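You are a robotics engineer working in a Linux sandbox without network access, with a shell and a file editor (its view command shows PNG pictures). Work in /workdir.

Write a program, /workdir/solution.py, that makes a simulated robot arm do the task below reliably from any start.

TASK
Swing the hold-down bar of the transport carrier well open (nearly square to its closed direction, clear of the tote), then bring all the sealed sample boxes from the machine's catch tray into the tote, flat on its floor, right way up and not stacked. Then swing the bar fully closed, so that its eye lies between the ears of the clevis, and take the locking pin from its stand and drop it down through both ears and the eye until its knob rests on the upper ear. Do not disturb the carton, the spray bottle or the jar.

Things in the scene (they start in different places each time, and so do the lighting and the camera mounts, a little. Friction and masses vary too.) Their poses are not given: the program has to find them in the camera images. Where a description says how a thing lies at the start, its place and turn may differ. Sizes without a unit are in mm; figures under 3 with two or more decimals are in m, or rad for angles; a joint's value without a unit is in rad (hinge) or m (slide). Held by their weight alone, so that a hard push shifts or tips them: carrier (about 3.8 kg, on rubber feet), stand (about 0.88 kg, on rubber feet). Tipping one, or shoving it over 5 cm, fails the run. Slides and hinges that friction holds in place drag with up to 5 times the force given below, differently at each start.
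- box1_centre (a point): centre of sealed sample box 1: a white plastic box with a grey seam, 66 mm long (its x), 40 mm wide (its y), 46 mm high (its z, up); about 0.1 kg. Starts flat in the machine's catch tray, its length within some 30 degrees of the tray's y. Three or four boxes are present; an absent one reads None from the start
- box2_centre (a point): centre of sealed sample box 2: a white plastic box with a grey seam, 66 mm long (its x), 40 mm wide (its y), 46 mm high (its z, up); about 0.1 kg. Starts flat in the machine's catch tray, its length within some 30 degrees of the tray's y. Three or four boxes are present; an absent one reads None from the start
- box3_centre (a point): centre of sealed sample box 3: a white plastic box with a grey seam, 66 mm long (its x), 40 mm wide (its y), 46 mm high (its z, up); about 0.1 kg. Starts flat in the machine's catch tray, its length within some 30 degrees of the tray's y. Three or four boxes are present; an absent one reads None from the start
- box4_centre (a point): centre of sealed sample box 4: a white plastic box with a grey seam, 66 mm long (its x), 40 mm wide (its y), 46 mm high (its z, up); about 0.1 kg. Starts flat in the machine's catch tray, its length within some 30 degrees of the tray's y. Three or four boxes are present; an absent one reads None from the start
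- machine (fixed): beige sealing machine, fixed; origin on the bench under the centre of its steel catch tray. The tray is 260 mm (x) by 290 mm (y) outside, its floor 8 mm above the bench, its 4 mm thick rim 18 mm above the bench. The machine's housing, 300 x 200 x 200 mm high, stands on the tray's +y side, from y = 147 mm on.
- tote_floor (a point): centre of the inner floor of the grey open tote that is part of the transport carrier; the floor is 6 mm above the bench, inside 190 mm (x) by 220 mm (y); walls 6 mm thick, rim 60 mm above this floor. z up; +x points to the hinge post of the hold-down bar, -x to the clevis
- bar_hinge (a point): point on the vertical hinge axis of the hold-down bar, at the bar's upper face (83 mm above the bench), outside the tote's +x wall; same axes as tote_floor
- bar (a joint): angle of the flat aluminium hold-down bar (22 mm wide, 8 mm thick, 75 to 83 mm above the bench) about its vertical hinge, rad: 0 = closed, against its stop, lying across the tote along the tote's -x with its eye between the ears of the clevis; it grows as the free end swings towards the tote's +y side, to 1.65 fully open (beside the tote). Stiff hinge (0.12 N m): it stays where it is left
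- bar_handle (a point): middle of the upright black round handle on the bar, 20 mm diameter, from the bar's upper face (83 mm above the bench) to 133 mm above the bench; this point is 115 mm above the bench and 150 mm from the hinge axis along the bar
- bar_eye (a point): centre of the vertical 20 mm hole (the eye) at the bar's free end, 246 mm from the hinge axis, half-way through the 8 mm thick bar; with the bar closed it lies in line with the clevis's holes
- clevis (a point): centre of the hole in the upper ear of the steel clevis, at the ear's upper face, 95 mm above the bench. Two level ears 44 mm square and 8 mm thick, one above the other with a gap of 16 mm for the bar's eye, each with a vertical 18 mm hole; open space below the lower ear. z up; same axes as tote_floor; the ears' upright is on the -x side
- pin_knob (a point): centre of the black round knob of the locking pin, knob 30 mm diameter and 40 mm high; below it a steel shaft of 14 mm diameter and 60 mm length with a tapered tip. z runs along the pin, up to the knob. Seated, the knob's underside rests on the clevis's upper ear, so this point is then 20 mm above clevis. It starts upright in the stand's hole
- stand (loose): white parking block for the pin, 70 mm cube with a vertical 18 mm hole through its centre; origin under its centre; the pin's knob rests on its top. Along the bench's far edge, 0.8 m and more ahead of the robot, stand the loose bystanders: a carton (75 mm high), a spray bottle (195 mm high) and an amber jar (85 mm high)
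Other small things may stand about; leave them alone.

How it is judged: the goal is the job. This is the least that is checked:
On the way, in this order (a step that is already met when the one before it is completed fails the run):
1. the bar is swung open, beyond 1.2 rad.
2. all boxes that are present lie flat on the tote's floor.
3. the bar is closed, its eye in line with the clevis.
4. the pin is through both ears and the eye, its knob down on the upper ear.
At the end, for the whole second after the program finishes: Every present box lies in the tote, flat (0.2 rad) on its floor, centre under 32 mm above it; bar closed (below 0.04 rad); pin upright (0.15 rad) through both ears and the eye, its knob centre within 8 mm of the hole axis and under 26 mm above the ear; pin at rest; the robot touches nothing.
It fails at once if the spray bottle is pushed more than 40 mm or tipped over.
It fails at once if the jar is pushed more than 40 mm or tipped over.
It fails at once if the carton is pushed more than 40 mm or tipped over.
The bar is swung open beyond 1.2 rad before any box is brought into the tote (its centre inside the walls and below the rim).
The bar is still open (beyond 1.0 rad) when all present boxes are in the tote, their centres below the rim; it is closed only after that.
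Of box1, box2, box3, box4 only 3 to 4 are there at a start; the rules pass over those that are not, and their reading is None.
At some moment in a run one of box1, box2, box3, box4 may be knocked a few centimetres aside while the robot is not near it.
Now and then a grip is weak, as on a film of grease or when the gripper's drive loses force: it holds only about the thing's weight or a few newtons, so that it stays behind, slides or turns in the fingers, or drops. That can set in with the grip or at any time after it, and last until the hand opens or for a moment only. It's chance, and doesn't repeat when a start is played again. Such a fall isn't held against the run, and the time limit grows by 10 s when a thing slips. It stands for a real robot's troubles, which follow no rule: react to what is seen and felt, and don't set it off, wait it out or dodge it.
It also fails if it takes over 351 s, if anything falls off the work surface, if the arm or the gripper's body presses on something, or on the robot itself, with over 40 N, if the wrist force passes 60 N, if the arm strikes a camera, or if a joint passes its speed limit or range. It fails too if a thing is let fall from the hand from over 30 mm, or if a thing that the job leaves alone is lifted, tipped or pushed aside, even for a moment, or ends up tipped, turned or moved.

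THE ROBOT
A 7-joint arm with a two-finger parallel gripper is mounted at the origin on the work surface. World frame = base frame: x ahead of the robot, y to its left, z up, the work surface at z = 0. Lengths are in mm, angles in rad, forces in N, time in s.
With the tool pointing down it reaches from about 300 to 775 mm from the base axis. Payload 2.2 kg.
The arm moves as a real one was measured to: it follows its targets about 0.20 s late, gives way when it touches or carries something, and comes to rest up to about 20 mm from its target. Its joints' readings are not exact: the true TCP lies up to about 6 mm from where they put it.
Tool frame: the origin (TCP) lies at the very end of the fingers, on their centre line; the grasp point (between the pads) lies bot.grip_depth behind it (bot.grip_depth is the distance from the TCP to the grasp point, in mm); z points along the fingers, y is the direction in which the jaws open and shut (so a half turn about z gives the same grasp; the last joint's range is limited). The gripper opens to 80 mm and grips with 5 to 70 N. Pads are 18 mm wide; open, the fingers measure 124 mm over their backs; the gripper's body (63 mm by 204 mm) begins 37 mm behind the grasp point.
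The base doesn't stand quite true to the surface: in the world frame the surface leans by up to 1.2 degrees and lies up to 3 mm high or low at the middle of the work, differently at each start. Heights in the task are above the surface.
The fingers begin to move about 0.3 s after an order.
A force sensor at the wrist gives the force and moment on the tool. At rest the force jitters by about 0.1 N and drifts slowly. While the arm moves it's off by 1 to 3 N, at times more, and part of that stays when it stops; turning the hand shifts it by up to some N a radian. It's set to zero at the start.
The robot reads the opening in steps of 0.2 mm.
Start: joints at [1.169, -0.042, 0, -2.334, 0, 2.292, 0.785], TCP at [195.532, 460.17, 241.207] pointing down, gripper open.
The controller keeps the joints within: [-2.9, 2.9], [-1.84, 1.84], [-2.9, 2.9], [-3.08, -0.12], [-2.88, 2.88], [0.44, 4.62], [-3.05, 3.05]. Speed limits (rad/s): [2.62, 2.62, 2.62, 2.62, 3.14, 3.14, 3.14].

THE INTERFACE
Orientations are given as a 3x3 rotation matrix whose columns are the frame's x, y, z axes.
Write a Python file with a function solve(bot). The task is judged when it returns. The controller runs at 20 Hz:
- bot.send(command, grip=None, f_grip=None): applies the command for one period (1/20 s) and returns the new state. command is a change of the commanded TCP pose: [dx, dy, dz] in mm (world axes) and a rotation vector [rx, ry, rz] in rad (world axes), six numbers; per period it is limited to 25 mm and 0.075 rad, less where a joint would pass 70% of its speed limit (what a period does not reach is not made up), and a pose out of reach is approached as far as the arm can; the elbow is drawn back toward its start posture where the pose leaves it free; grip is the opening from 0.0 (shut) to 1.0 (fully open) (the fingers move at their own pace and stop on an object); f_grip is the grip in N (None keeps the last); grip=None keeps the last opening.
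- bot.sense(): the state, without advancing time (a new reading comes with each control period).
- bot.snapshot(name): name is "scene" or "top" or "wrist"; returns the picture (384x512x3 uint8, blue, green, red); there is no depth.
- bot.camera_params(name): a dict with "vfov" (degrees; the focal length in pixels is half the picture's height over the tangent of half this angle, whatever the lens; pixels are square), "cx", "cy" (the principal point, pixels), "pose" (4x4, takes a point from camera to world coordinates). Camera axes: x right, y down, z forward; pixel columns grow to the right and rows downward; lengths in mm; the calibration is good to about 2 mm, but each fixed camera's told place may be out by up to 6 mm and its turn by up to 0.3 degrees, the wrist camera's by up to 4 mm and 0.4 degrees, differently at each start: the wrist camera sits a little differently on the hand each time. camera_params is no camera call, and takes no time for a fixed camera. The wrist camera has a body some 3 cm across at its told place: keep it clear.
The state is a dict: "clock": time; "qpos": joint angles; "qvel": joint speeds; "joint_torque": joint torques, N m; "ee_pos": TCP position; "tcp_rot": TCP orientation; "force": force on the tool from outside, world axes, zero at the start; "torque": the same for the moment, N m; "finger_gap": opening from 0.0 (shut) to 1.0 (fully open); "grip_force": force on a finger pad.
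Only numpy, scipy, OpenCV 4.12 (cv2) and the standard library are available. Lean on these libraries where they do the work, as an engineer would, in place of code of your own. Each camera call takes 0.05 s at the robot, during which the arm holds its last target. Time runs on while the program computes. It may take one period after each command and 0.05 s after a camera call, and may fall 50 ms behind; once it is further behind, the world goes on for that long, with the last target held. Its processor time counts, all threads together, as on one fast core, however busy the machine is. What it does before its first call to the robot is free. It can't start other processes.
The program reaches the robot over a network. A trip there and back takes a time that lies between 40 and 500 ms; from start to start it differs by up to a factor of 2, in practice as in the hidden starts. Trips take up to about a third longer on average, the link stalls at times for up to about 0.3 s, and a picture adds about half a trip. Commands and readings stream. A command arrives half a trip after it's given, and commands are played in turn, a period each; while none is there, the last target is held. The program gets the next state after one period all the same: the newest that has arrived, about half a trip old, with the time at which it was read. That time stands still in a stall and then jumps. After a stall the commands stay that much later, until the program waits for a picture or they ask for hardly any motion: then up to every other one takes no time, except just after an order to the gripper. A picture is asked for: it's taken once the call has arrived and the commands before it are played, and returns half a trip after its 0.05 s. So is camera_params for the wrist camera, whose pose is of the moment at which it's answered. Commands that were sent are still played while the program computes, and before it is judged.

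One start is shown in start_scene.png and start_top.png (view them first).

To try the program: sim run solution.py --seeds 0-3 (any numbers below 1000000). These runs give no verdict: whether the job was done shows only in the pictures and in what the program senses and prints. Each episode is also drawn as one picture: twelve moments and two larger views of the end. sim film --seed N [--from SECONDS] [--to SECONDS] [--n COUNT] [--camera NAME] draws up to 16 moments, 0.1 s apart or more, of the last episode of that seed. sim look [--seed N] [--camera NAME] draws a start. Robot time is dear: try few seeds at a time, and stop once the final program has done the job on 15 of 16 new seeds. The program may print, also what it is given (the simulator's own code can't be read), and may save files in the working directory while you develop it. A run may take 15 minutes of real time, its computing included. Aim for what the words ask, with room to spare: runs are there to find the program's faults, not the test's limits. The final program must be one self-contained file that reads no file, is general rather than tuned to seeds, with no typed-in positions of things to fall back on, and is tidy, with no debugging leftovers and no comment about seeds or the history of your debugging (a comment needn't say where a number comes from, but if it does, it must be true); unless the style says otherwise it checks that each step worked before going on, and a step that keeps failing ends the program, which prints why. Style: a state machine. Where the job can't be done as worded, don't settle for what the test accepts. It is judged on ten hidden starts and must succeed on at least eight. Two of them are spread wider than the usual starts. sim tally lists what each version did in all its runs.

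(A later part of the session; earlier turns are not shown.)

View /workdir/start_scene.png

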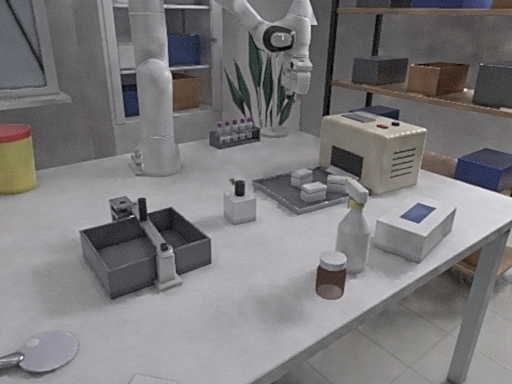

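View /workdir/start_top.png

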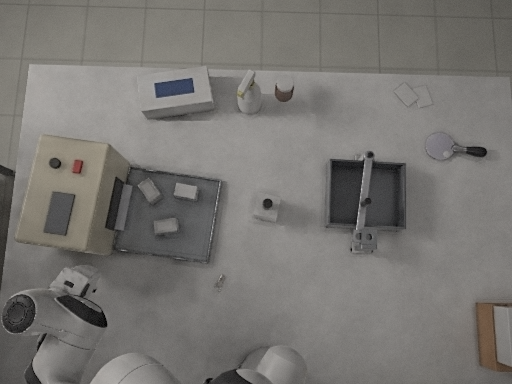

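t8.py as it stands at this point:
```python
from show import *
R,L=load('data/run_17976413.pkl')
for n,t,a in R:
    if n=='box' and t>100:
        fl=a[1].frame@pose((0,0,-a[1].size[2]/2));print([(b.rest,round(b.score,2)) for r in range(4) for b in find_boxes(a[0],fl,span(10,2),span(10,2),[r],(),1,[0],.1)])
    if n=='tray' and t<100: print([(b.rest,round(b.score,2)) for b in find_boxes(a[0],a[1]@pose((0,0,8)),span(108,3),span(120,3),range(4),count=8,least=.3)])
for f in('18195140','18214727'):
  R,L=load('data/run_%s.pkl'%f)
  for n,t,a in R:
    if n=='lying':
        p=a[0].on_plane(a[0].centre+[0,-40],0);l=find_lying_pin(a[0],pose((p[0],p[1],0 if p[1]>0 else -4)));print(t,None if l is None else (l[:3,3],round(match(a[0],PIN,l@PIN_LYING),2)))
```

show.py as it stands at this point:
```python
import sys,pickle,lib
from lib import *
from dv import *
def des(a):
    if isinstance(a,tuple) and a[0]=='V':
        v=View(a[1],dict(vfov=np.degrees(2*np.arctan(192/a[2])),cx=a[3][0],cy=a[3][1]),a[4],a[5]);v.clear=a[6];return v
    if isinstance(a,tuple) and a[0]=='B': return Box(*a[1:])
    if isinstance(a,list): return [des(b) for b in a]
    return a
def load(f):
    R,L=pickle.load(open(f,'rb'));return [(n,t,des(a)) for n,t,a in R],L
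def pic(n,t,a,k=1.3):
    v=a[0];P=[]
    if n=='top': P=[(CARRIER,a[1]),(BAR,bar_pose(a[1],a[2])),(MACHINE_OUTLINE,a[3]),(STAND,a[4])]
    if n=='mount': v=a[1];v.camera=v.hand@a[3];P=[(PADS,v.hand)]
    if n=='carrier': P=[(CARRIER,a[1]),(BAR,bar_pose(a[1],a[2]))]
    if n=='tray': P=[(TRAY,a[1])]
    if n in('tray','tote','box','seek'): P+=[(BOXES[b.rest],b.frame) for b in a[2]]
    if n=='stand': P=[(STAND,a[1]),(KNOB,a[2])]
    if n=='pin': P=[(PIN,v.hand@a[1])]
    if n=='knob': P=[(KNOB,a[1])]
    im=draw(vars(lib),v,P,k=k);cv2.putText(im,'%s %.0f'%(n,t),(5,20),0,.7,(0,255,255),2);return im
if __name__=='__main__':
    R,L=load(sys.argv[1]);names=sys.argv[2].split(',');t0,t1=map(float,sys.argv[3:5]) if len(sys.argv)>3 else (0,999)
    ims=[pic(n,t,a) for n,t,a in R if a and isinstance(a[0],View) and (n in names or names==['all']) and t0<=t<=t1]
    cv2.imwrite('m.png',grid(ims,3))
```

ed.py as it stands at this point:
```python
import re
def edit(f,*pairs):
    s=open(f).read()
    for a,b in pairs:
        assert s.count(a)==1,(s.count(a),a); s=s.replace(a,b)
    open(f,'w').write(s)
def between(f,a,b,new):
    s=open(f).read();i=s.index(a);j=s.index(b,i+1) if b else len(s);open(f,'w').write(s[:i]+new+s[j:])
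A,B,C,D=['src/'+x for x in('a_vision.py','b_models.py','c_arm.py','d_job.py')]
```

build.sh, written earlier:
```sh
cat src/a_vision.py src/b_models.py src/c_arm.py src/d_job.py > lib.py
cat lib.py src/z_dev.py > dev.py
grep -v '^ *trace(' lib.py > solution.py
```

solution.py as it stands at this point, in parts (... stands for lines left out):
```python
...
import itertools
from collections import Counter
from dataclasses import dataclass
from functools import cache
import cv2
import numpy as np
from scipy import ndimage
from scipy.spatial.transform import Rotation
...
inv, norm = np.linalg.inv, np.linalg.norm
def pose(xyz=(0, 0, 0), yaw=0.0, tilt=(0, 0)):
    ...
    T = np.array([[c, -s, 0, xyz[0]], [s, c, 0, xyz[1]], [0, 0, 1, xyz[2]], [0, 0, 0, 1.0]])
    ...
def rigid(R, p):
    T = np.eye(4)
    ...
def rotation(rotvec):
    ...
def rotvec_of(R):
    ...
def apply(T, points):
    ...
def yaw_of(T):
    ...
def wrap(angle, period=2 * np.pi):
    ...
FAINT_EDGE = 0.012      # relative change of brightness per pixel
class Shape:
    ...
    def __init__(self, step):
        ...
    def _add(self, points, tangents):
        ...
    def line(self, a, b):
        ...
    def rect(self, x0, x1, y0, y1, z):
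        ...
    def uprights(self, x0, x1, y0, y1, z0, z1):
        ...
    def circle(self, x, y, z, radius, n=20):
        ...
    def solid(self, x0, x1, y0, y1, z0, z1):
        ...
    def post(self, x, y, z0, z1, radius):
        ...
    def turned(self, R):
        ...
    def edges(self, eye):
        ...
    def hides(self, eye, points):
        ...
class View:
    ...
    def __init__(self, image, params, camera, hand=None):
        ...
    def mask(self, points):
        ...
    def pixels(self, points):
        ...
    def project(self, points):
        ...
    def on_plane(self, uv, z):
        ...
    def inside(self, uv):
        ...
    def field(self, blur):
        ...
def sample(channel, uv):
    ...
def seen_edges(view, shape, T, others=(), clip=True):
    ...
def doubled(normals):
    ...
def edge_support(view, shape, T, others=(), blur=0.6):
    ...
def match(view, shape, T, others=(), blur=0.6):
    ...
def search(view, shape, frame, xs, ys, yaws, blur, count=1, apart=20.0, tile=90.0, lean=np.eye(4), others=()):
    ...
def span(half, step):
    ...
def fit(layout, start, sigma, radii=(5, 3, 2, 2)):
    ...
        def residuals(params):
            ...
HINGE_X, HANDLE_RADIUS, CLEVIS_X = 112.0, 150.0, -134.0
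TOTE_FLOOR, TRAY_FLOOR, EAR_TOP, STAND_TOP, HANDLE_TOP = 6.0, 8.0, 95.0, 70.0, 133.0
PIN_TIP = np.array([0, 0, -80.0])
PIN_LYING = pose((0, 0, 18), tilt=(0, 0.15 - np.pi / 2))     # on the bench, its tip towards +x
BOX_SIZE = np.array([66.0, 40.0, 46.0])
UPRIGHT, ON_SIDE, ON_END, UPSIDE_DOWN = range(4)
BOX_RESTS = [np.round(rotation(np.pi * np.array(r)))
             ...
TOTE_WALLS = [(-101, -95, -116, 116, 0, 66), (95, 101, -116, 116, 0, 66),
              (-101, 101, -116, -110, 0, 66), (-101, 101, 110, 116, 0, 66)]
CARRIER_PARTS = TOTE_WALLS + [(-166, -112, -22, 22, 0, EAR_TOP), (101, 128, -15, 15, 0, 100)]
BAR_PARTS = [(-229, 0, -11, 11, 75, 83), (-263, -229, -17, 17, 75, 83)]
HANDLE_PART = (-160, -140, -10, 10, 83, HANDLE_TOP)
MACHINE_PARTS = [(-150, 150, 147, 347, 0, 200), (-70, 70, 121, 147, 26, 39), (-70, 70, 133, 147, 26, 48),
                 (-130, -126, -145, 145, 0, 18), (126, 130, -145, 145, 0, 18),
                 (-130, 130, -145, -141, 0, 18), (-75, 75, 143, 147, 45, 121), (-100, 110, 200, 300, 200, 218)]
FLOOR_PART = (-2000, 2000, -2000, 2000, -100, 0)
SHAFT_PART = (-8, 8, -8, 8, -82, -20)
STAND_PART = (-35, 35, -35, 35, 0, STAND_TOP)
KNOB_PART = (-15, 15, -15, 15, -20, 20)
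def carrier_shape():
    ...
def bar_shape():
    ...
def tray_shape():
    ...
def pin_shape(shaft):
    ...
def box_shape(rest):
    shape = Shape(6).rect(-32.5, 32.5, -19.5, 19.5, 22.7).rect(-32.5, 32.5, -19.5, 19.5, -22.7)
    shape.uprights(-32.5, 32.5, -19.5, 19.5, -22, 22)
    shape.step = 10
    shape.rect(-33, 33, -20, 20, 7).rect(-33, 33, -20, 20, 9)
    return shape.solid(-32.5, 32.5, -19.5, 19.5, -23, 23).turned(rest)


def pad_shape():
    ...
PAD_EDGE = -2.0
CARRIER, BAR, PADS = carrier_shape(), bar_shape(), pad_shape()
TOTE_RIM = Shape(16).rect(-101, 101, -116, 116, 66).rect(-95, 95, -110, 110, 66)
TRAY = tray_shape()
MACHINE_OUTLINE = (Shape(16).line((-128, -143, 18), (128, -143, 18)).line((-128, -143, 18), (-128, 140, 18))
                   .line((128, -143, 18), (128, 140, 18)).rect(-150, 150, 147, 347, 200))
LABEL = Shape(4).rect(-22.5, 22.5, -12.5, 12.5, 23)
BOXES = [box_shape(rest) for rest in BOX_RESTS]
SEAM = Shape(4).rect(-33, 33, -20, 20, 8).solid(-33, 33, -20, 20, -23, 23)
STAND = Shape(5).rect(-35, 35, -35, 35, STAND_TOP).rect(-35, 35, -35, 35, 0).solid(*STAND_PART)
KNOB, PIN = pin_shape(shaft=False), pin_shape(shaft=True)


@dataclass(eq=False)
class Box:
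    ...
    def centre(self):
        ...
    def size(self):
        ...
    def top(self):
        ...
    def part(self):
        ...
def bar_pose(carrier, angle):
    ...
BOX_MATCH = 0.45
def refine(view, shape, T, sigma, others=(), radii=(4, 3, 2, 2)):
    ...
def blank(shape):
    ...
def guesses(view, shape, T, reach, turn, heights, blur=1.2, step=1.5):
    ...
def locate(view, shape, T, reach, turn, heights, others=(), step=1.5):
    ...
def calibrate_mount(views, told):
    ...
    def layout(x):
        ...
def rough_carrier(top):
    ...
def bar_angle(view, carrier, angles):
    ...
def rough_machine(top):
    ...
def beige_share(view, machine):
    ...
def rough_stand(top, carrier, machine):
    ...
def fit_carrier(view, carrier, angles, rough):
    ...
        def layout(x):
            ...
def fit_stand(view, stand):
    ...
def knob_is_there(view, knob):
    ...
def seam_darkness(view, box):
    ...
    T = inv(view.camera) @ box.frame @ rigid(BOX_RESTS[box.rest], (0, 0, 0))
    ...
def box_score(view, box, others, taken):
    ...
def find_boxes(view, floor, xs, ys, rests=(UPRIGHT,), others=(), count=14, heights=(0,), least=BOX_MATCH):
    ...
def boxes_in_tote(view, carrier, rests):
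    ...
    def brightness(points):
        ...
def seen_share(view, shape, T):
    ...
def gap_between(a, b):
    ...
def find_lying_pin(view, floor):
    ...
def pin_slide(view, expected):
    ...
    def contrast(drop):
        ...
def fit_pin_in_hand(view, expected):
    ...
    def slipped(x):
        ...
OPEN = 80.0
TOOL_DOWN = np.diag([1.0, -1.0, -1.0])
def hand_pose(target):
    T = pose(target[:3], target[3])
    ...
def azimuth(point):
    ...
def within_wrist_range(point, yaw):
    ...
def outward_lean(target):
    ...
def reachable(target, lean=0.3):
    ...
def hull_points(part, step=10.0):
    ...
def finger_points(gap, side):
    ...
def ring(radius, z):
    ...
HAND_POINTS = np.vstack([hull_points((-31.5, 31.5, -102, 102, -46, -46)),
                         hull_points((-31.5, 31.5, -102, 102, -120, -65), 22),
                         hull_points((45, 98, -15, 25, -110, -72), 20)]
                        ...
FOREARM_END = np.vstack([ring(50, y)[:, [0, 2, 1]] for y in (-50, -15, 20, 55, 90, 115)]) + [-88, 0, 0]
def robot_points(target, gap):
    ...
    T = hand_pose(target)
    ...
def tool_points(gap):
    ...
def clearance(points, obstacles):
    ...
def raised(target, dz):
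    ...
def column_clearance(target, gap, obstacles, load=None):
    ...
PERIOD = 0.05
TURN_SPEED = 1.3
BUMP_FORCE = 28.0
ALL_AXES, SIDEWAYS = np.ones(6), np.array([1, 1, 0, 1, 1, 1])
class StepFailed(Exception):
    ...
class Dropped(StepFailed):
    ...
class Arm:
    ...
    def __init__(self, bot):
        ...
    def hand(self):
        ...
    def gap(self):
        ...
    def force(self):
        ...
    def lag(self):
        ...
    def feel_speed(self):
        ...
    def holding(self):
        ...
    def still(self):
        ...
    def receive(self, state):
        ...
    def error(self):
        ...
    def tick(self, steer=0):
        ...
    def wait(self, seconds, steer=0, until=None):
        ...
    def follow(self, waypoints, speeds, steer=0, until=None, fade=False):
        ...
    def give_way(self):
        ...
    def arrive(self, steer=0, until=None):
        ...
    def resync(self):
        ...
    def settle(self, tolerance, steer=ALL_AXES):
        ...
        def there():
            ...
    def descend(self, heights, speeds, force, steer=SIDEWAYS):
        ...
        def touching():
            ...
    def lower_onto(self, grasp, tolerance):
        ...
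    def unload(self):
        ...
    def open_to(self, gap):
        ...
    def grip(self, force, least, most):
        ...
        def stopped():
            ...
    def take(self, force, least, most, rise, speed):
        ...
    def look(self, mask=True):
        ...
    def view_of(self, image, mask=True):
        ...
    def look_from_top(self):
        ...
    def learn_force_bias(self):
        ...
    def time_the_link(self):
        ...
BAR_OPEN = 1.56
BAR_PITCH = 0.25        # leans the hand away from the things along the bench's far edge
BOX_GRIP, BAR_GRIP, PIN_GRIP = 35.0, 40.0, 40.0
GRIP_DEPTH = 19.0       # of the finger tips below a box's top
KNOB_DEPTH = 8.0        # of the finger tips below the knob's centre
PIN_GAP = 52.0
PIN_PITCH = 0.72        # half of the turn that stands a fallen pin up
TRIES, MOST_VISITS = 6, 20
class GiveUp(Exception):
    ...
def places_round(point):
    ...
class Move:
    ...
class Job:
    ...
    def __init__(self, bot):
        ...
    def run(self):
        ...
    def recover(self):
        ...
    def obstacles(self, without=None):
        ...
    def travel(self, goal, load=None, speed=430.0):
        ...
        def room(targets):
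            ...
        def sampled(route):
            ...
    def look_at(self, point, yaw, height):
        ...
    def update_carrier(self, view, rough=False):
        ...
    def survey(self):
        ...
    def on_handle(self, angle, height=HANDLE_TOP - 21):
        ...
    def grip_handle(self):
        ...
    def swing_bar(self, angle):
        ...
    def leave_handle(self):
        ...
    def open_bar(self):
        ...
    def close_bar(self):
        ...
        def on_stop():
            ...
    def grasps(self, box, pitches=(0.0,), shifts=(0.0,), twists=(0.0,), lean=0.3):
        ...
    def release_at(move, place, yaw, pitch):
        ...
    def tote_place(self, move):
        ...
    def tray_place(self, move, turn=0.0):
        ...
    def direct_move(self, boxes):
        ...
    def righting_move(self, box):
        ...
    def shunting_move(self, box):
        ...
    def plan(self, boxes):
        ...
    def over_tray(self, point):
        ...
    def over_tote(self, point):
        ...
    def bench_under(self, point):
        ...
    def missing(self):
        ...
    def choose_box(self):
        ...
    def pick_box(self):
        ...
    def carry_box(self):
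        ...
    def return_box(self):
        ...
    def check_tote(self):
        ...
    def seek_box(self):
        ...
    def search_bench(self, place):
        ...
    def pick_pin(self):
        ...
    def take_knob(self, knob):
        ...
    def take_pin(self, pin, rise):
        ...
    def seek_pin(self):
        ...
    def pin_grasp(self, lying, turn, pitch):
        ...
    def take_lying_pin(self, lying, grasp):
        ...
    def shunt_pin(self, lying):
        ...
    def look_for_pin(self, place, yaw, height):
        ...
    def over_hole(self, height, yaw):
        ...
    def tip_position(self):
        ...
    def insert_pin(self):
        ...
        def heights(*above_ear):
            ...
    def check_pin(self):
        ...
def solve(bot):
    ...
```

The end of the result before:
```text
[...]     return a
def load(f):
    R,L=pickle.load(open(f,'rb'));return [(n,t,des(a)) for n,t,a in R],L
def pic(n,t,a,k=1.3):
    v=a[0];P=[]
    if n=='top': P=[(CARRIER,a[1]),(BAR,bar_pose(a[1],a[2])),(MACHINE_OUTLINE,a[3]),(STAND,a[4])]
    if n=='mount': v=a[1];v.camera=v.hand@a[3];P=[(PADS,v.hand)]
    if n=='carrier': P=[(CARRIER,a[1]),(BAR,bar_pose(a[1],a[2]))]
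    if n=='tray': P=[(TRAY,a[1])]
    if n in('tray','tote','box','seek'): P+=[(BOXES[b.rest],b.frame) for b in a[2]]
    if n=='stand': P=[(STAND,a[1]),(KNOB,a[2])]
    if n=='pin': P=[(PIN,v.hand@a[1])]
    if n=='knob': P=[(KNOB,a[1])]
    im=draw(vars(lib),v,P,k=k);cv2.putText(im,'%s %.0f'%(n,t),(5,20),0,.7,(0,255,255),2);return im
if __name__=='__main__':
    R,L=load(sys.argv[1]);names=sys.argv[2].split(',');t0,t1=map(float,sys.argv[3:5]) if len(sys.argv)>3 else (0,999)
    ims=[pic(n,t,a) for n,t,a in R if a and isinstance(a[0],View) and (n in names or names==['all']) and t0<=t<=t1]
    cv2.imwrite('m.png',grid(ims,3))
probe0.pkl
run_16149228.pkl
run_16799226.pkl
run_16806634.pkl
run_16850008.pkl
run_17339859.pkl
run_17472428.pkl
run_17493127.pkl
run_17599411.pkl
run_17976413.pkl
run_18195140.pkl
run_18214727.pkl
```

```bash
cd /workdir && python t8.py; python - <<'E'
from show import *
R,L=load('data/run_17976413.pkl')
print([(n,round(t)) for n,t,a in R if n in('tray','box')])
ims=[a[0].image for n,t,a in R if n in('tray','box') and 55<t<150]
cv2.imwrite('m.png',grid([cv2.resize(i,None,fx=1.3,fy=1.3) for i in ims[:9]],3))
E
```

View /workdir/m.png

```text
[(0, 0.97), (0, 0.9), (0, 0.84), (0, 0.38)]
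[(0, 0.86), (0, 0.84), (0, 0.65)]
[(0, 0.83), (2, 0.74), (0, 0.57)]
[(1, 0.76), (0, 0.43)]
[(0, 0.32), (1, 0.56)]
[(0, 0.45)]
[(0, 0.44)]
[(0, 0.44)]
[(0, 0.44)]
[(0, 0.38), (3, 0.58)]
50.8 None
53.5833 (array([ 268.105, -166.245,  -11.258]), 0.59)
73.0417 (array([481.251, 145.193,  -0.777]), 0.48)
75.75 (array([480.078, 147.66 ,   0.342]), 0.5)
78.9417 (array([481.491, 145.309,   0.109]), 0.51)
81.85 (array([480.159, 147.65 ,   0.607]), 0.5)
85.025 (array([480.774, 145.052,  -0.916]), 0.48)
89.7333 (array([402.139, 335.51 ,  -1.969]), 0.45)
94.9417 (array([477.477, 127.267,  -3.895]), 0.59)
98.0917 (array([477.541, 148.112,  -1.148]), 0.47)
52.475 (array([ 299.933, -138.656,   -6.427]), 0.49)
55.55 (array([ 300.69 , -133.416,   -5.398]), 0.48)
71.85 (array([359.816, 303.365,   0.208]), 0.51)
74.6917 (array([359.735, 319.6  ,   0.101]), 0.59)
86.1333 (array([360.591, 298.209,   0.134]), 0.52)
90.475 (array([357.121, 318.123,  -3.684]), 0.57)
[('tray', 25), ('box', 27), ('tray', 48), ('box', 53), ('tray', 72), ('box', 75), ('tray', 97), ('box', 104), ('tray', 110), ('box', 118), ('tray', 124), ('box', 132), ('tray', 138), ('box', 145), ('tray', 152), ('box', 159), ('tray', 166), ('box', 173)]
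```

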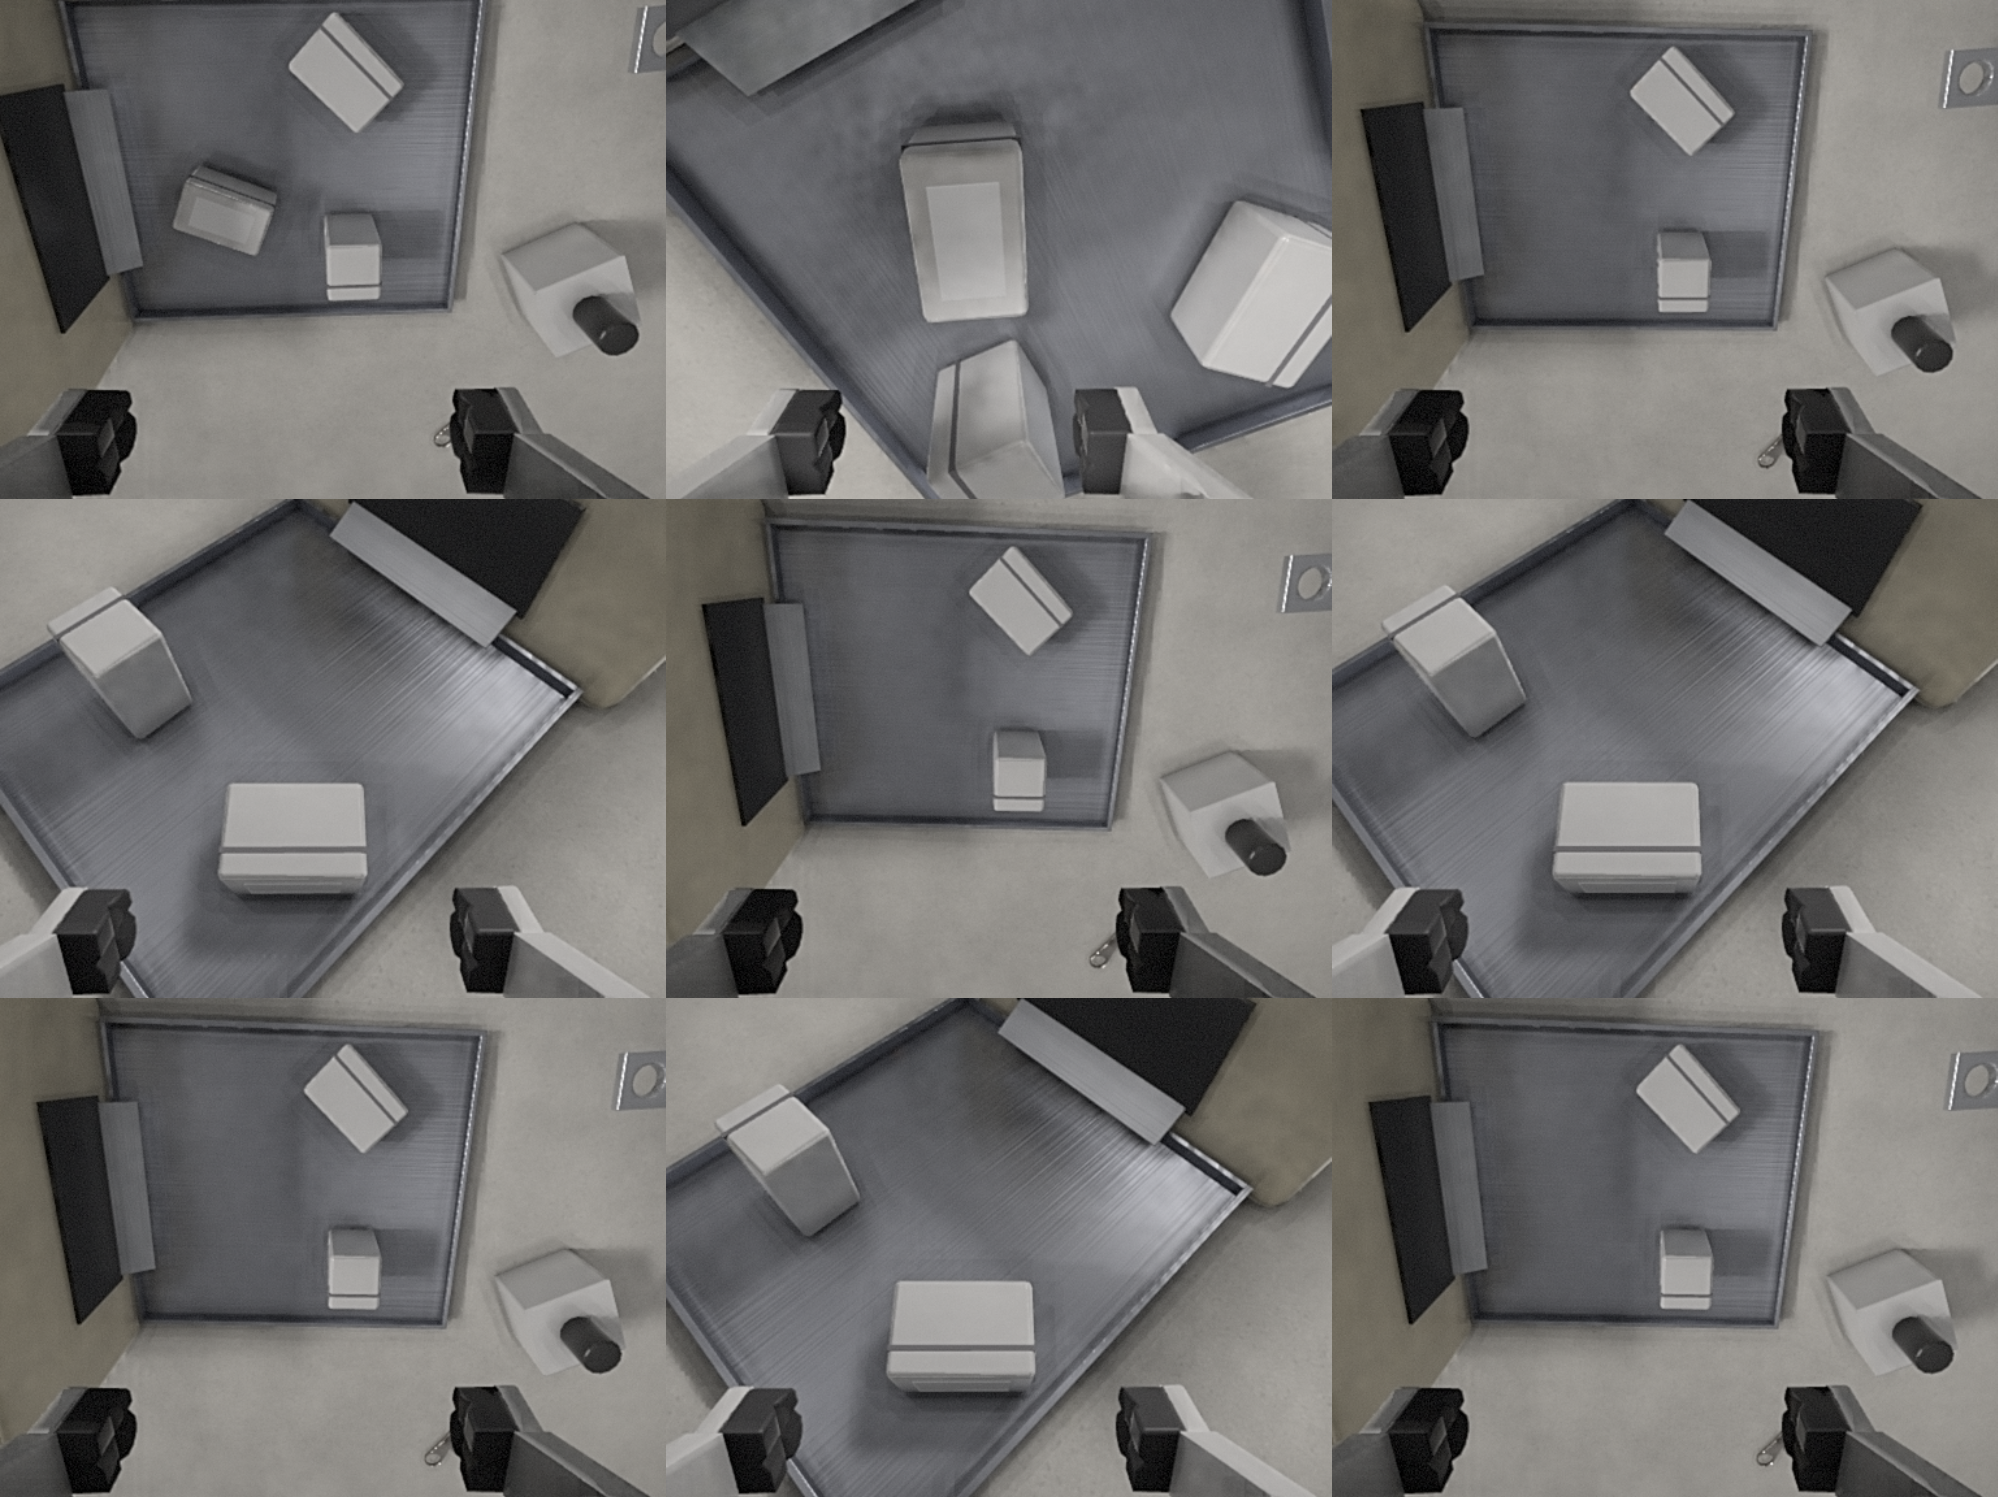

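```bash
cd /workdir && cat > t9.py <<'E'
from show import *
R,L=load('data/run_17976413.pkl')
def plain(rest):
    s=Shape(4).rect(-32.5, 32.5, -19.5, 19.5, 22.7).rect(-32.5, 32.5, -19.5, 19.5, -22.7)
    s.uprights(-32.5, 32.5, -19.5, 19.5, -22, 22)
    return s.solid(-32.5, 32.5, -19.5, 19.5, -23, 23).turned(BOX_RESTS[rest])
ims=[]
for n,t,a in R:
    if n=='box' and 100<t<140:
        v=a[0];S=plain(1)
        T=locate(v,S,a[1].frame,10,.1,span(12,2))
        T=refine(v,S,T,[3,3,3,.05])
        U=T@rigid(BOX_RESTS[1],(0,0,0))
        z=np.arange(-26,27,1.)
        print(t,T[:3,3],a[1].centre,match(v,S,T),match(v,BOXES[1],T),seam_darkness(v,Box(T,1)))
        print(dict(zip(z.astype(int).tolist(),sample(v.grey,v.project(apply(U,np.c_[0*z,0*z+20,z]))).astype(int).tolist())))
        ims.append(draw(vars(lib),v,[(BOXES[1],T)],k=2))
    if n=='box' and t<100:
        v=a[0];b=a[2][0];z=np.arange(-10,24,1.)
        for x,y in((33,0),(-33,0),(0,20),(0,-20)):
            e=apply(inv(b.frame),v.camera[:3,3])
            if (e[:2]-[x,y])@[x,y]>300: print('up',sample(v.grey,v.project(apply(b.frame,np.c_[0*z+x,0*z+y,z]))).argmin()-10)
cv2.imwrite('m.png',grid(ims[:2],2))
E
python t9.py
```

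View /workdir/m.png

```text
up 9
up 9
up 10
104.0 [614.877 282.436  28.217] [620.411 284.025  29.036] 0.7683454016658812 0.783310454195984 -0.540267288684845
{-26: 116, -25: 115, -24: 113, -23: 128, -22: 166, -21: 179, -20: 177, -19: 176, -18: 175, -17: 175, -16: 174, -15: 173, -14: 173, -13: 173, -12: 172, -11: 173, -10: 173, -9: 173, -8: 172, -7: 171, -6: 172, -5: 171, -4: 171, -3: 172, -2: 172, -1: 172, 0: 171, 1: 170, 2: 170, 3: 170, 4: 169, 5: 169, 6: 170, 7: 172, 8: 150, 9: 108, 10: 104, 11: 131, 12: 168, 13: 168, 14: 165, 15: 165, 16: 164, 17: 163, 18: 164, 19: 165, 20: 164, 21: 142, 22: 113, 23: 108, 24: 109, 25: 111, 26: 97}
117.775 [614.835 282.438  28.272] [619.568 284.56   29.337] 0.8048450106054515 0.7772778349327717 -0.5743276476860046
{-26: 116, -25: 115, -24: 117, -23: 132, -22: 166, -21: 178, -20: 175, -19: 174, -18: 174, -17: 174, -16: 173, -15: 172, -14: 172, -13: 171, -12: 172, -11: 172, -10: 172, -9: 172, -8: 172, -7: 171, -6: 171, -5: 171, -4: 170, -3: 170, -2: 171, -1: 170, 0: 170, 1: 171, 2: 169, 3: 169, 4: 168, 5: 169, 6: 170, 7: 172, 8: 155, 9: 108, 10: 100, 11: 127, 12: 168, 13: 167, 14: 165, 15: 164, 16: 164, 17: 164, 18: 164, 19: 166, 20: 164, 21: 141, 22: 118, 23: 103, 24: 108, 25: 108, 26: 95}
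131.6 [614.804 282.445  28.483] [619.639 284.573  29.292] 0.8074105650620516 0.7840193039173576 -0.7559105157852173
{-26: 116, -25: 116, -24: 115, -23: 129, -22: 165, -21: 177, -20: 175, -19: 173, -18: 174, -17: 174, -16: 173, -15: 173, -14: 172, -13: 172, -12: 172, -11: 172, -10: 172, -9: 171, -8: 171, -7: 171, -6: 171, -5: 171, -4: 170, -3: 170, -2: 170, -1: 171, 0: 170, 1: 169, 2: 169, 3: 169, 4: 168, 5: 169, 6: 170, 7: 173, 8: 155, 9: 112, 10: 101, 11: 119, 12: 164, 13: 168, 14: 165, 15: 164, 16: 164, 17: 164, 18: 164, 19: 165, 20: 165, 21: 142, 22: 115, 23: 104, 24: 107, 25: 109, 26: 94}
```

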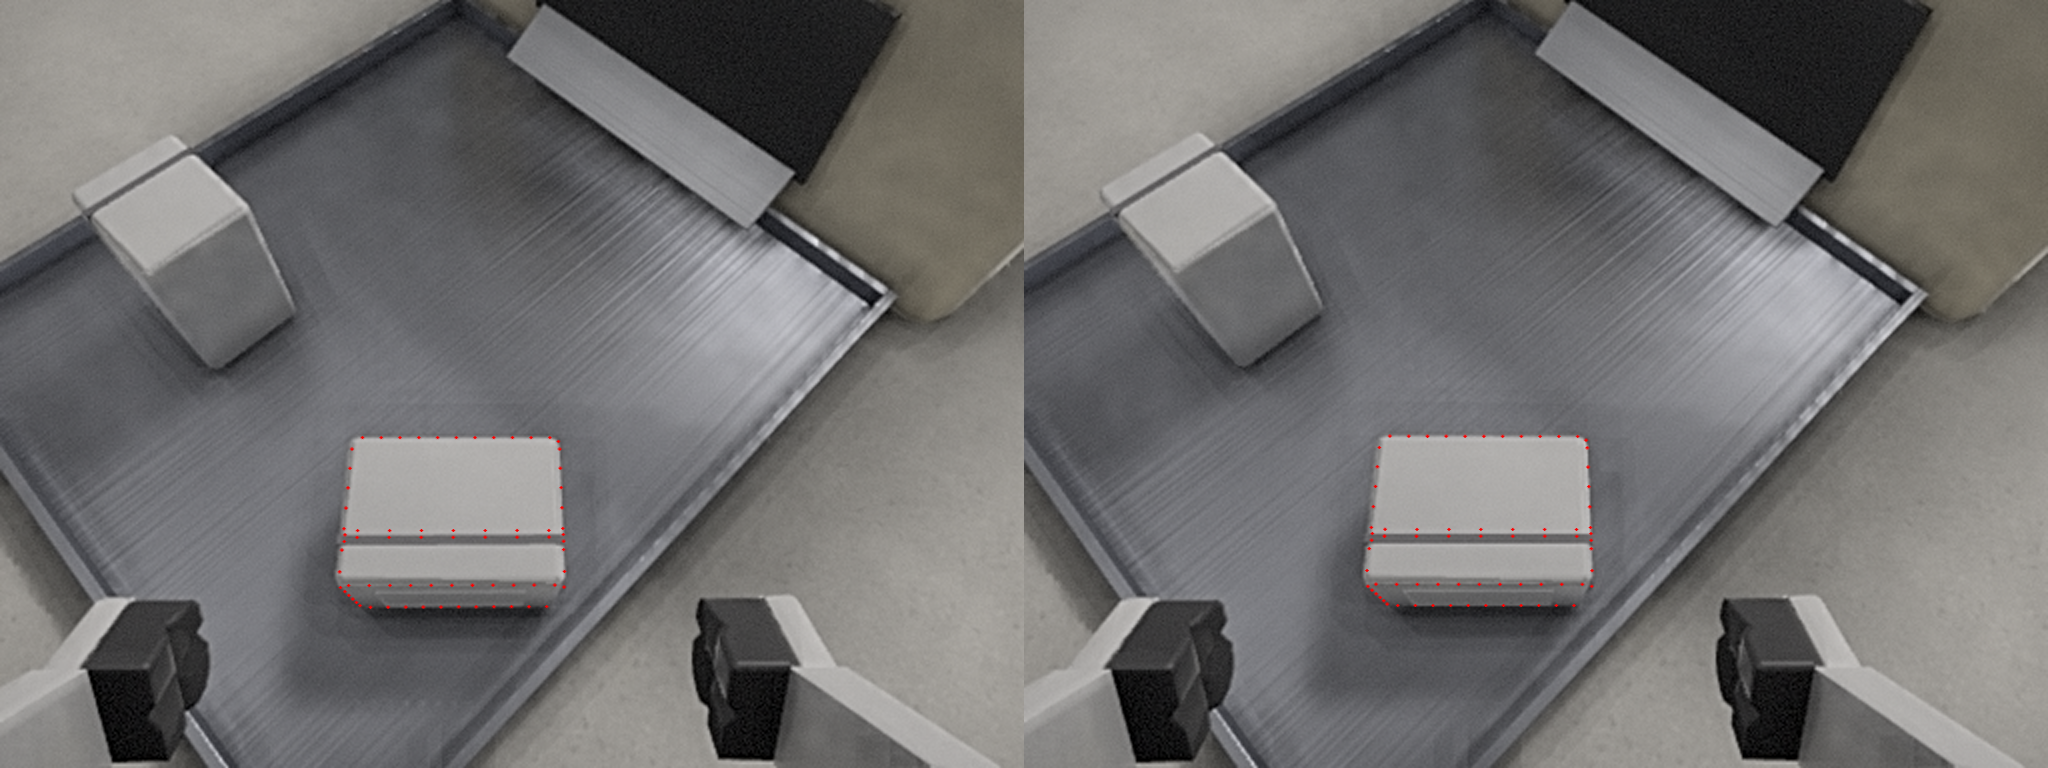

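```bash
cd /workdir && python t7.py data/run_1{6,7}*.pkl > before.txt 2>&1; cat > e8.py <<'E'
from ed import *
edit(B,("rect(-33, 33, -20, 20, 7).rect(-33, 33, -20, 20, 9)","rect(-33, 33, -20, 20, 8.4).rect(-33, 33, -20, 20, 11.4)"),
("SEAM = Shape(4).rect(-33, 33, -20, 20, 8)","SEAM = Shape(4).rect(-33, 33, -20, 20, 10)"))
E
python e8.py && sh build.sh && python t8.py | head -10; python t7.py data/run_1{6,7}*.pkl > after.txt 2>&1; grep -v GRIPS before.txt | cut -c1-900; echo; grep -v GRIPS after.txt | cut -c1-900
```

```text
[(0, 0.97), (0, 0.89), (0, 0.85), (0, 0.38)]
[(1, 0.94), (0, 0.88), (0, 0.84)]
[(1, 0.93), (0, 0.83), (2, 0.79)]
[(1, 0.91), (2, 0.75)]
[(0, 0.34), (1, 0.81)]
[(0, 0.43), (1, 0.8), (2, 0.14)]
[(0, 0.42), (1, 0.82), (2, 0.13)]
[(0, 0.42), (1, 0.81), (2, 0.16)]
[(0, 0.41), (1, 0.81), (2, 0.17)]
[(0, 0.37), (1, 0.8), (2, 0.15)]
data/run_16149228.pkl [tray 34  z34 0.91 z34 0.86 z34 0.83] [box 36  z34 0.89] [tote 54 [1.62] z30 0.94] [tray 59  z34 0.87 z34 0.85] [box 64  z34 0.93] [tote 85 [1.62 1.61 0.66] z30 0.95 z29 0.89 z30 0.42] [tray 90  z34 0.82] [box 95  z38 0.87] [tote 115 [1.63 1.62 1.68 0.65] z30 0.94 z29 0.92 z29 0.92 z30 0.44] [knob 163 (array([0.58, 0.5 , 0.46, 0.4 , 0.36, 0.29, 0.26, 0.22]), 0.5985264477412127) ]
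data/run_16799226.pkl [tray 25  z31 0.88 z31 0.87 z31 0.78] [box 27  z29 0.86] [tote 42 [1.65] z28 0.93] [tray 46  z31 0.80 z31 0.79] [box 53  z34 0.81] [tote 68 [1.66 1.68] z28 0.94 z26 0.88] [tray 73  z31 0.69] [box 78  z39 0.43] [tray 81  z31 0.85] [box 86  z39 0.83] [tray 97  z32 0.80] [box 99  z28 0.86] [tote 119 [1.65 1.67 1.68] z28 0.94 z26 0.88 z28 0.87] [tray 123  ]
data/run_16806634.pkl [tray 29  z28 0.82 z28 0.75 z28 0.74] [box 31  z28 0.96] [tote 46 [1.63] z22 0.94] [tray 51  z28 0.77 z28 0.76 z28 0.36] [box 54  z28 0.95] [tote 69 [1.62 1.62] z22 0.94 z22 0.87] [tray 74  z28 0.74] [box 76  z36 0.85] [tray 94  z27 0.73] [box 99  z27 0.92] [tote 116 [1.65 1.64 1.64] z21 0.93 z21 0.90 z21 0.86] [tray 121  ] [knob 177 (array([0.67, 0.49, 0.46, 0.45, 0.4 , 0.32, 0.28, 0.28]), 0.6907406021439815) ]
data/run_16850008.pkl [tray 27  z25 0.92 z25 0.87 z25 0.80 z25 0.73] [box 29  z27 0.93] [tray 38  z27 0.93 z27 0.84 z27 0.79 z27 0.73] [box 43  z27 0.85] [tray 53  z26 0.90 z26 0.78 z26 0.76 z26 0.77] [box 57  z27 0.89] [tote 72 [1.46] z30 0.95] [tray 78  z26 0.91 z26 0.85 z26 0.82] [box 81  z27 0.94] [tote 96 [1.45 1.45] z30 0.96 z28 0.89] [tray 102  z26 0.90 z27 0.87] [box 108  z25 0.96] [tote 123 [1.45 1.49 1.45] z30 0.96 z31 0.91 z28 0.87] [tray 129  z26 0.80] [box 132  z26 0.81] [tray 147  z26 0.75] [box 150  z28 0.89] [tote 165 [1.45 1.49 1.45 1.47] z30 0.95 z31 0.94 z28 0.90 z29 0.89] [knob 210 (array([0.58, 0.47, 0.45, 0.42, 0.37, 0.32, 0.31, 0.31]), 0.6011308904352917) ]
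data/run_17339859.pkl [tray 27  z33 0.90 z33 0.64 z33 0.68 z33 0.54 z33 0.40] [box 29  z31 0.77] [tote 44 [1.54] z31 0.92] [tray 49  z33 0.85 z33 0.64 z33 0.51 z33 0.41] [box 54  z33 0.65] [tray 56  z33 0.86 z33 0.61 z33 0.67] [box 60  z33 0.59] [tray 63  z33 0.86 z33 0.62 z33 0.58] [box 67  z33 0.57] [tray 70  z33 0.84 z33 0.63 z33 0.52] [box 74  z33 0.55] [tray 77  z33 0.86 z33 0.67 z33 0.51] [box 81  z33 0.53] [tray 84  z33 0.86 z33 0.64 z33 0.54] [box 88  z33 0.58]
data/run_17472428.pkl [tray 26  z31 0.88 z31 0.86 z31 0.75] [box 28  z29 0.85] [tote 47 [1.65] z28 0.93] [tray 52  z32 0.83 z32 0.76] [box 59  z32 0.83] [tote 78 [1.65 1.68] z27 0.93 z26 0.87] [tray 82  z32 0.83] [box 89  z36 0.80] [tray 104  z31 0.86] [box 106  z31 0.87] [tote 122 [1.65 1.68 1.69 0.71] z28 0.95 z26 0.90 z27 0.86 z28 0.40] [tray 126  ] [lifted 153 -7 ] [knob 171 (array([0.54, 0.46, 0.47, 0.45, 0.36, 0.31, 0.26, 0.27]), 0.5526652615063111) ]
data/run_17493127.pkl [tray 25  z26 0.95 z26 0.85 z26 0.82 z26 0.81] [box 27  z28 0.96] [tote 43 [1.5] z34 0.93] [tray 47  z25 0.82 z25 0.79 z25 0.77] [box 50  z33 0.95] [tote 65 [1.5  1.53] z34 0.93 z32 0.88] [tray 69  z26 0.89 z26 0.84] [box 73  z34 0.95] [tote 93 [1.51 1.54 1.54] z34 0.95 z32 0.92 z31 0.88] [tray 97  z25 0.86] [box 104  z32 0.89] [tote 121 [1.52 1.55 1.4  1.55] z34 0.94 z32 0.93 z33 0.89 z31 0.87] [lifted 146 6 ] [lifted 158 7 ] [lifted 169 7 ] [lifted 180 7 ] [knob 197 (array([0.61, 0.48, 0.46, 0.45, 0.37, 0.31, 0.27, 0.28]), 0.6342180608008633) ]
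data/run_17599411.pkl [tray 27  z34 0.90 z34 0.89 z34 0.89 z34 0.86] [box 29  z38 0.87] [tote 45 [1.54 0.58] z29 0.93 z30 0.48] [tray 50  z35 0.92 z35 0.91 z35 0.88] [box 52  z29 0.77] [tote 66 [1.53 1.57 0.58] z29 0.93 z27 0.89 z30 0.44] [tray 72  z35 0.91 z35 0.87] [box 74  z37 0.87] [tote 88 [1.54 1.58 1.58] z29 0.94 z27 0.94 z28 0.85] [tray 92  z35 0.90] [box 95  z37 0.87] [tray 112  z35 0.87] [box 114  z35 0.85] [tote 128 [1.54 1.58 1.59 1.54 0.61] z29 0.95 z27 0.95 z28 0.89 z29 0.82 z30 0.50] [tray 132  ] [lifted 159 -7 ] [knob 176 (array([0.54, 0.47, 0.43, 0.39, 0.36, 0.34, 0.31, 0.26]), 0.5483870941052226) ] [lifted 182 -3 ] [knob 244 (array([0.54, 0.46, 0.44, 0.43, 0.39, 0.35, 0.27, 0.28]), 0.5479335633303157) ] [lifted 250 -1 ]
data/run_17976413.pkl [tray 25  z34 0.97 z34 0.90 z34 0.84 z34 0.38] [box 27  z34 0.79] [tray 48  z32 0.86 z31 0.84 z31 0.65] [box 53  z31 0.81] [tray 72  z31 0.83 z31 0.57] [box 75  z35 0.89] [tote 91 [1.58] z29 0.93] [tray 97  z31 0.60 z31 0.43] [box 104  z30 0.42] [tray 110  z32 0.60] [box 118  z30 0.46] [tray 124  z32 0.64] [box 132  z37 0.37] [tray 138  z32 0.65 z32 0.36] [box 145  z38 0.33] [tray 152  z32 0.63 z32 0.41] [box 159  z38 0.34] [tray 166  z32 0.66 z32 0.36] [box 173  z38 0.35]

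data/run_16149228.pkl [tray 34  z34 0.91 z34 0.87 z34 0.84] [box 36  z34 0.84] [tote 54 [1.62] z30 0.94] [tray 59  z34 0.89 z34 0.86] [box 64  z34 0.94] [tote 85 [1.62 1.61 0.66] z30 0.96 z29 0.89 z30 0.43] [tray 90  z34 0.83] [box 95  z38 0.86] [tote 115 [1.63 1.63 1.68 0.65] z30 0.94 z29 0.92 z29 0.92 z30 0.43] [knob 163 (array([0.58, 0.5 , 0.46, 0.4 , 0.36, 0.29, 0.26, 0.22]), 0.5985264477412127) ]
data/run_16799226.pkl [tray 25  z31 0.88 z31 0.87 z31 0.78] [box 27  z31 0.85] [tote 42 [1.65] z28 0.93] [tray 46  z31 0.82 z31 0.79] [box 53  z33 0.81] [tote 68 [1.66 1.68] z28 0.95 z26 0.89] [tray 73  z31 0.70] [box 78  z35 0.39] [tray 81  z31 0.87] [box 86  z39 0.83] [tray 97  z32 0.79] [box 99  z30 0.82] [tote 119 [1.65 1.67 1.68] z28 0.94 z26 0.89 z28 0.88] [tray 123  ]
data/run_16806634.pkl [tray 29  z28 0.83 z28 0.76 z28 0.74] [box 31  z28 0.96] [tote 46 [1.63] z22 0.94] [tray 51  z28 0.77 z28 0.76 z28 0.37] [box 54  z28 0.95] [tote 69 [1.62 1.62] z22 0.94 z22 0.89] [tray 74  z28 0.75] [box 76  z36 0.86] [tray 94  z27 0.71] [box 99  z27 0.91] [tote 116 [1.65 1.64 1.64] z21 0.93 z21 0.90 z21 0.87] [tray 121  ] [knob 177 (array([0.67, 0.49, 0.46, 0.45, 0.4 , 0.32, 0.28, 0.28]), 0.6907406021439815) ]
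data/run_16850008.pkl [tray 27  z25 0.92 z25 0.87 z25 0.81 z25 0.74] [box 29  z27 0.93] [tray 38  z27 0.93 z27 0.84 z27 0.79 z27 0.73] [box 43  z27 0.86] [tray 53  z26 0.90 z26 0.77 z26 0.77 z26 0.75] [box 57  z27 0.90] [tote 72 [1.46] z30 0.95] [tray 78  z26 0.91 z26 0.84 z26 0.83] [box 81  z27 0.93] [tote 96 [1.45 1.45] z30 0.96 z28 0.90] [tray 102  z26 0.90 z26 0.87] [box 108  z25 0.95] [tote 123 [1.45 1.49 1.45] z30 0.96 z31 0.91 z28 0.87] [tray 129  z26 0.79] [box 132  z28 0.86] [tray 147  z26 0.74] [box 150  z28 0.88] [tote 165 [1.45 1.49 1.45 1.47] z30 0.95 z31 0.93 z28 0.92 z29 0.90] [knob 210 (array([0.58, 0.47, 0.45, 0.42, 0.37, 0.32, 0.31, 0.31]), 0.6011308904352917) ]
data/run_17339859.pkl [tray 27  z33 0.90 z33 0.64 z33 0.69 z33 0.54 z33 0.40] [box 29  z33 0.81] [tote 44 [1.54] z31 0.93] [tray 49  z33 0.87 z33 0.64 z33 0.53 z33 0.36] [box 54  z35 0.61] [tray 56  z33 0.87 z33 0.64 z33 0.65] [box 60  z35 0.55] [tray 63  z33 0.87 z33 0.63 z33 0.59] [box 67  z33 0.51] [tray 70  z33 0.85 z33 0.62 z33 0.53 z33 0.38] [box 74  z35 0.56] [tray 77  z33 0.86 z33 0.62 z33 0.53] [box 81  z33 0.53] [tray 84  z33 0.87 z33 0.61 z33 0.57 z33 0.41] [box 88  z35 0.55]
data/run_17472428.pkl [tray 26  z31 0.88 z31 0.88 z31 0.76] [box 28  z29 0.86] [tote 47 [1.65] z28 0.93] [tray 52  z32 0.84 z32 0.76] [box 59  z32 0.78] [tote 78 [1.65 1.68] z27 0.93 z26 0.87] [tray 82  z32 0.84] [box 89  z36 0.81] [tray 104  z31 0.87] [box 106  z31 0.87] [tote 122 [1.65 1.68 1.69 0.71] z28 0.95 z26 0.90 z27 0.87 z28 0.40] [tray 126  ] [lifted 153 -7 ] [knob 171 (array([0.54, 0.46, 0.47, 0.45, 0.36, 0.31, 0.26, 0.27]), 0.5526652615063111) ]
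data/run_17493127.pkl [tray 25  z26 0.96 z26 0.87 z26 0.85 z26 0.83] [box 27  z28 0.95] [tote 43 [1.5] z34 0.92] [tray 47  z25 0.82 z25 0.80 z25 0.80] [box 50  z33 0.94] [tote 65 [1.5  1.53] z34 0.93 z32 0.89] [tray 69  z26 0.91 z26 0.81] [box 73  z34 0.95] [tote 93 [1.51 1.54 1.54] z34 0.95 z32 0.93 z31 0.90] [tray 97  z25 0.87] [box 104  z31 0.87] [tote 121 [1.55 1.52 1.4  1.55] z32 0.94 z34 0.94 z33 0.91 z31 0.88] [lifted 146 6 ] [lifted 158 7 ] [lifted 169 7 ] [lifted 180 7 ] [knob 197 (array([0.61, 0.48, 0.46, 0.45, 0.37, 0.31, 0.27, 0.28]), 0.6342180608008633) ]
data/run_17599411.pkl [tray 27  z34 0.90 z34 0.89 z34 0.88 z34 0.87] [box 29  z38 0.87] [tote 45 [1.54 0.58] z29 0.93 z30 0.49] [tray 50  z35 0.93 z35 0.91 z35 0.89] [box 52  z33 0.76] [tote 66 [1.53 1.57] z29 0.93 z27 0.88] [tray 72  z35 0.91 z35 0.88] [box 74  z37 0.87] [tote 88 [1.54 1.58 1.58] z29 0.94 z27 0.93 z28 0.86] [tray 92  z35 0.90] [box 95  z37 0.88] [tray 112  z35 0.87] [box 114  z35 0.84] [tote 128 [1.54 1.58 1.59 1.54 0.61] z29 0.95 z27 0.95 z28 0.89 z29 0.83 z30 0.50] [tray 132  ] [lifted 159 -7 ] [knob 176 (array([0.54, 0.47, 0.43, 0.39, 0.36, 0.34, 0.31, 0.26]), 0.5483870941052226) ] [lifted 182 -3 ] [knob 244 (array([0.54, 0.46, 0.44, 0.43, 0.39, 0.35, 0.27, 0.28]), 0.5479335633303157) ] [lifted 250 -1 ]
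data/run_17976413.pkl [tray 25  z34 0.97 z34 0.89 z34 0.85 z34 0.38] [box 27  z34 0.86] [tray 48  z31 0.88 z31 0.84 z31 0.67] [box 53  z30 0.79] [tray 72  z31 0.83 z31 0.57] [box 75  z33 0.88] [tote 91 [1.58] z29 0.93] [tray 97  z31 0.61 z31 0.37] [box 104  z31 0.35] [tray 110  z32 0.62] [box 118  z30 0.43] [tray 124  z32 0.67] [box 132  z37 0.41] [tray 138  z32 0.67 z32 0.36] [box 145  z37 0.38] [tray 152  z32 0.65] [box 159  z38 0.41] [tray 166  z32 0.69 z32 0.36] [box 173  z38 0.42]
```

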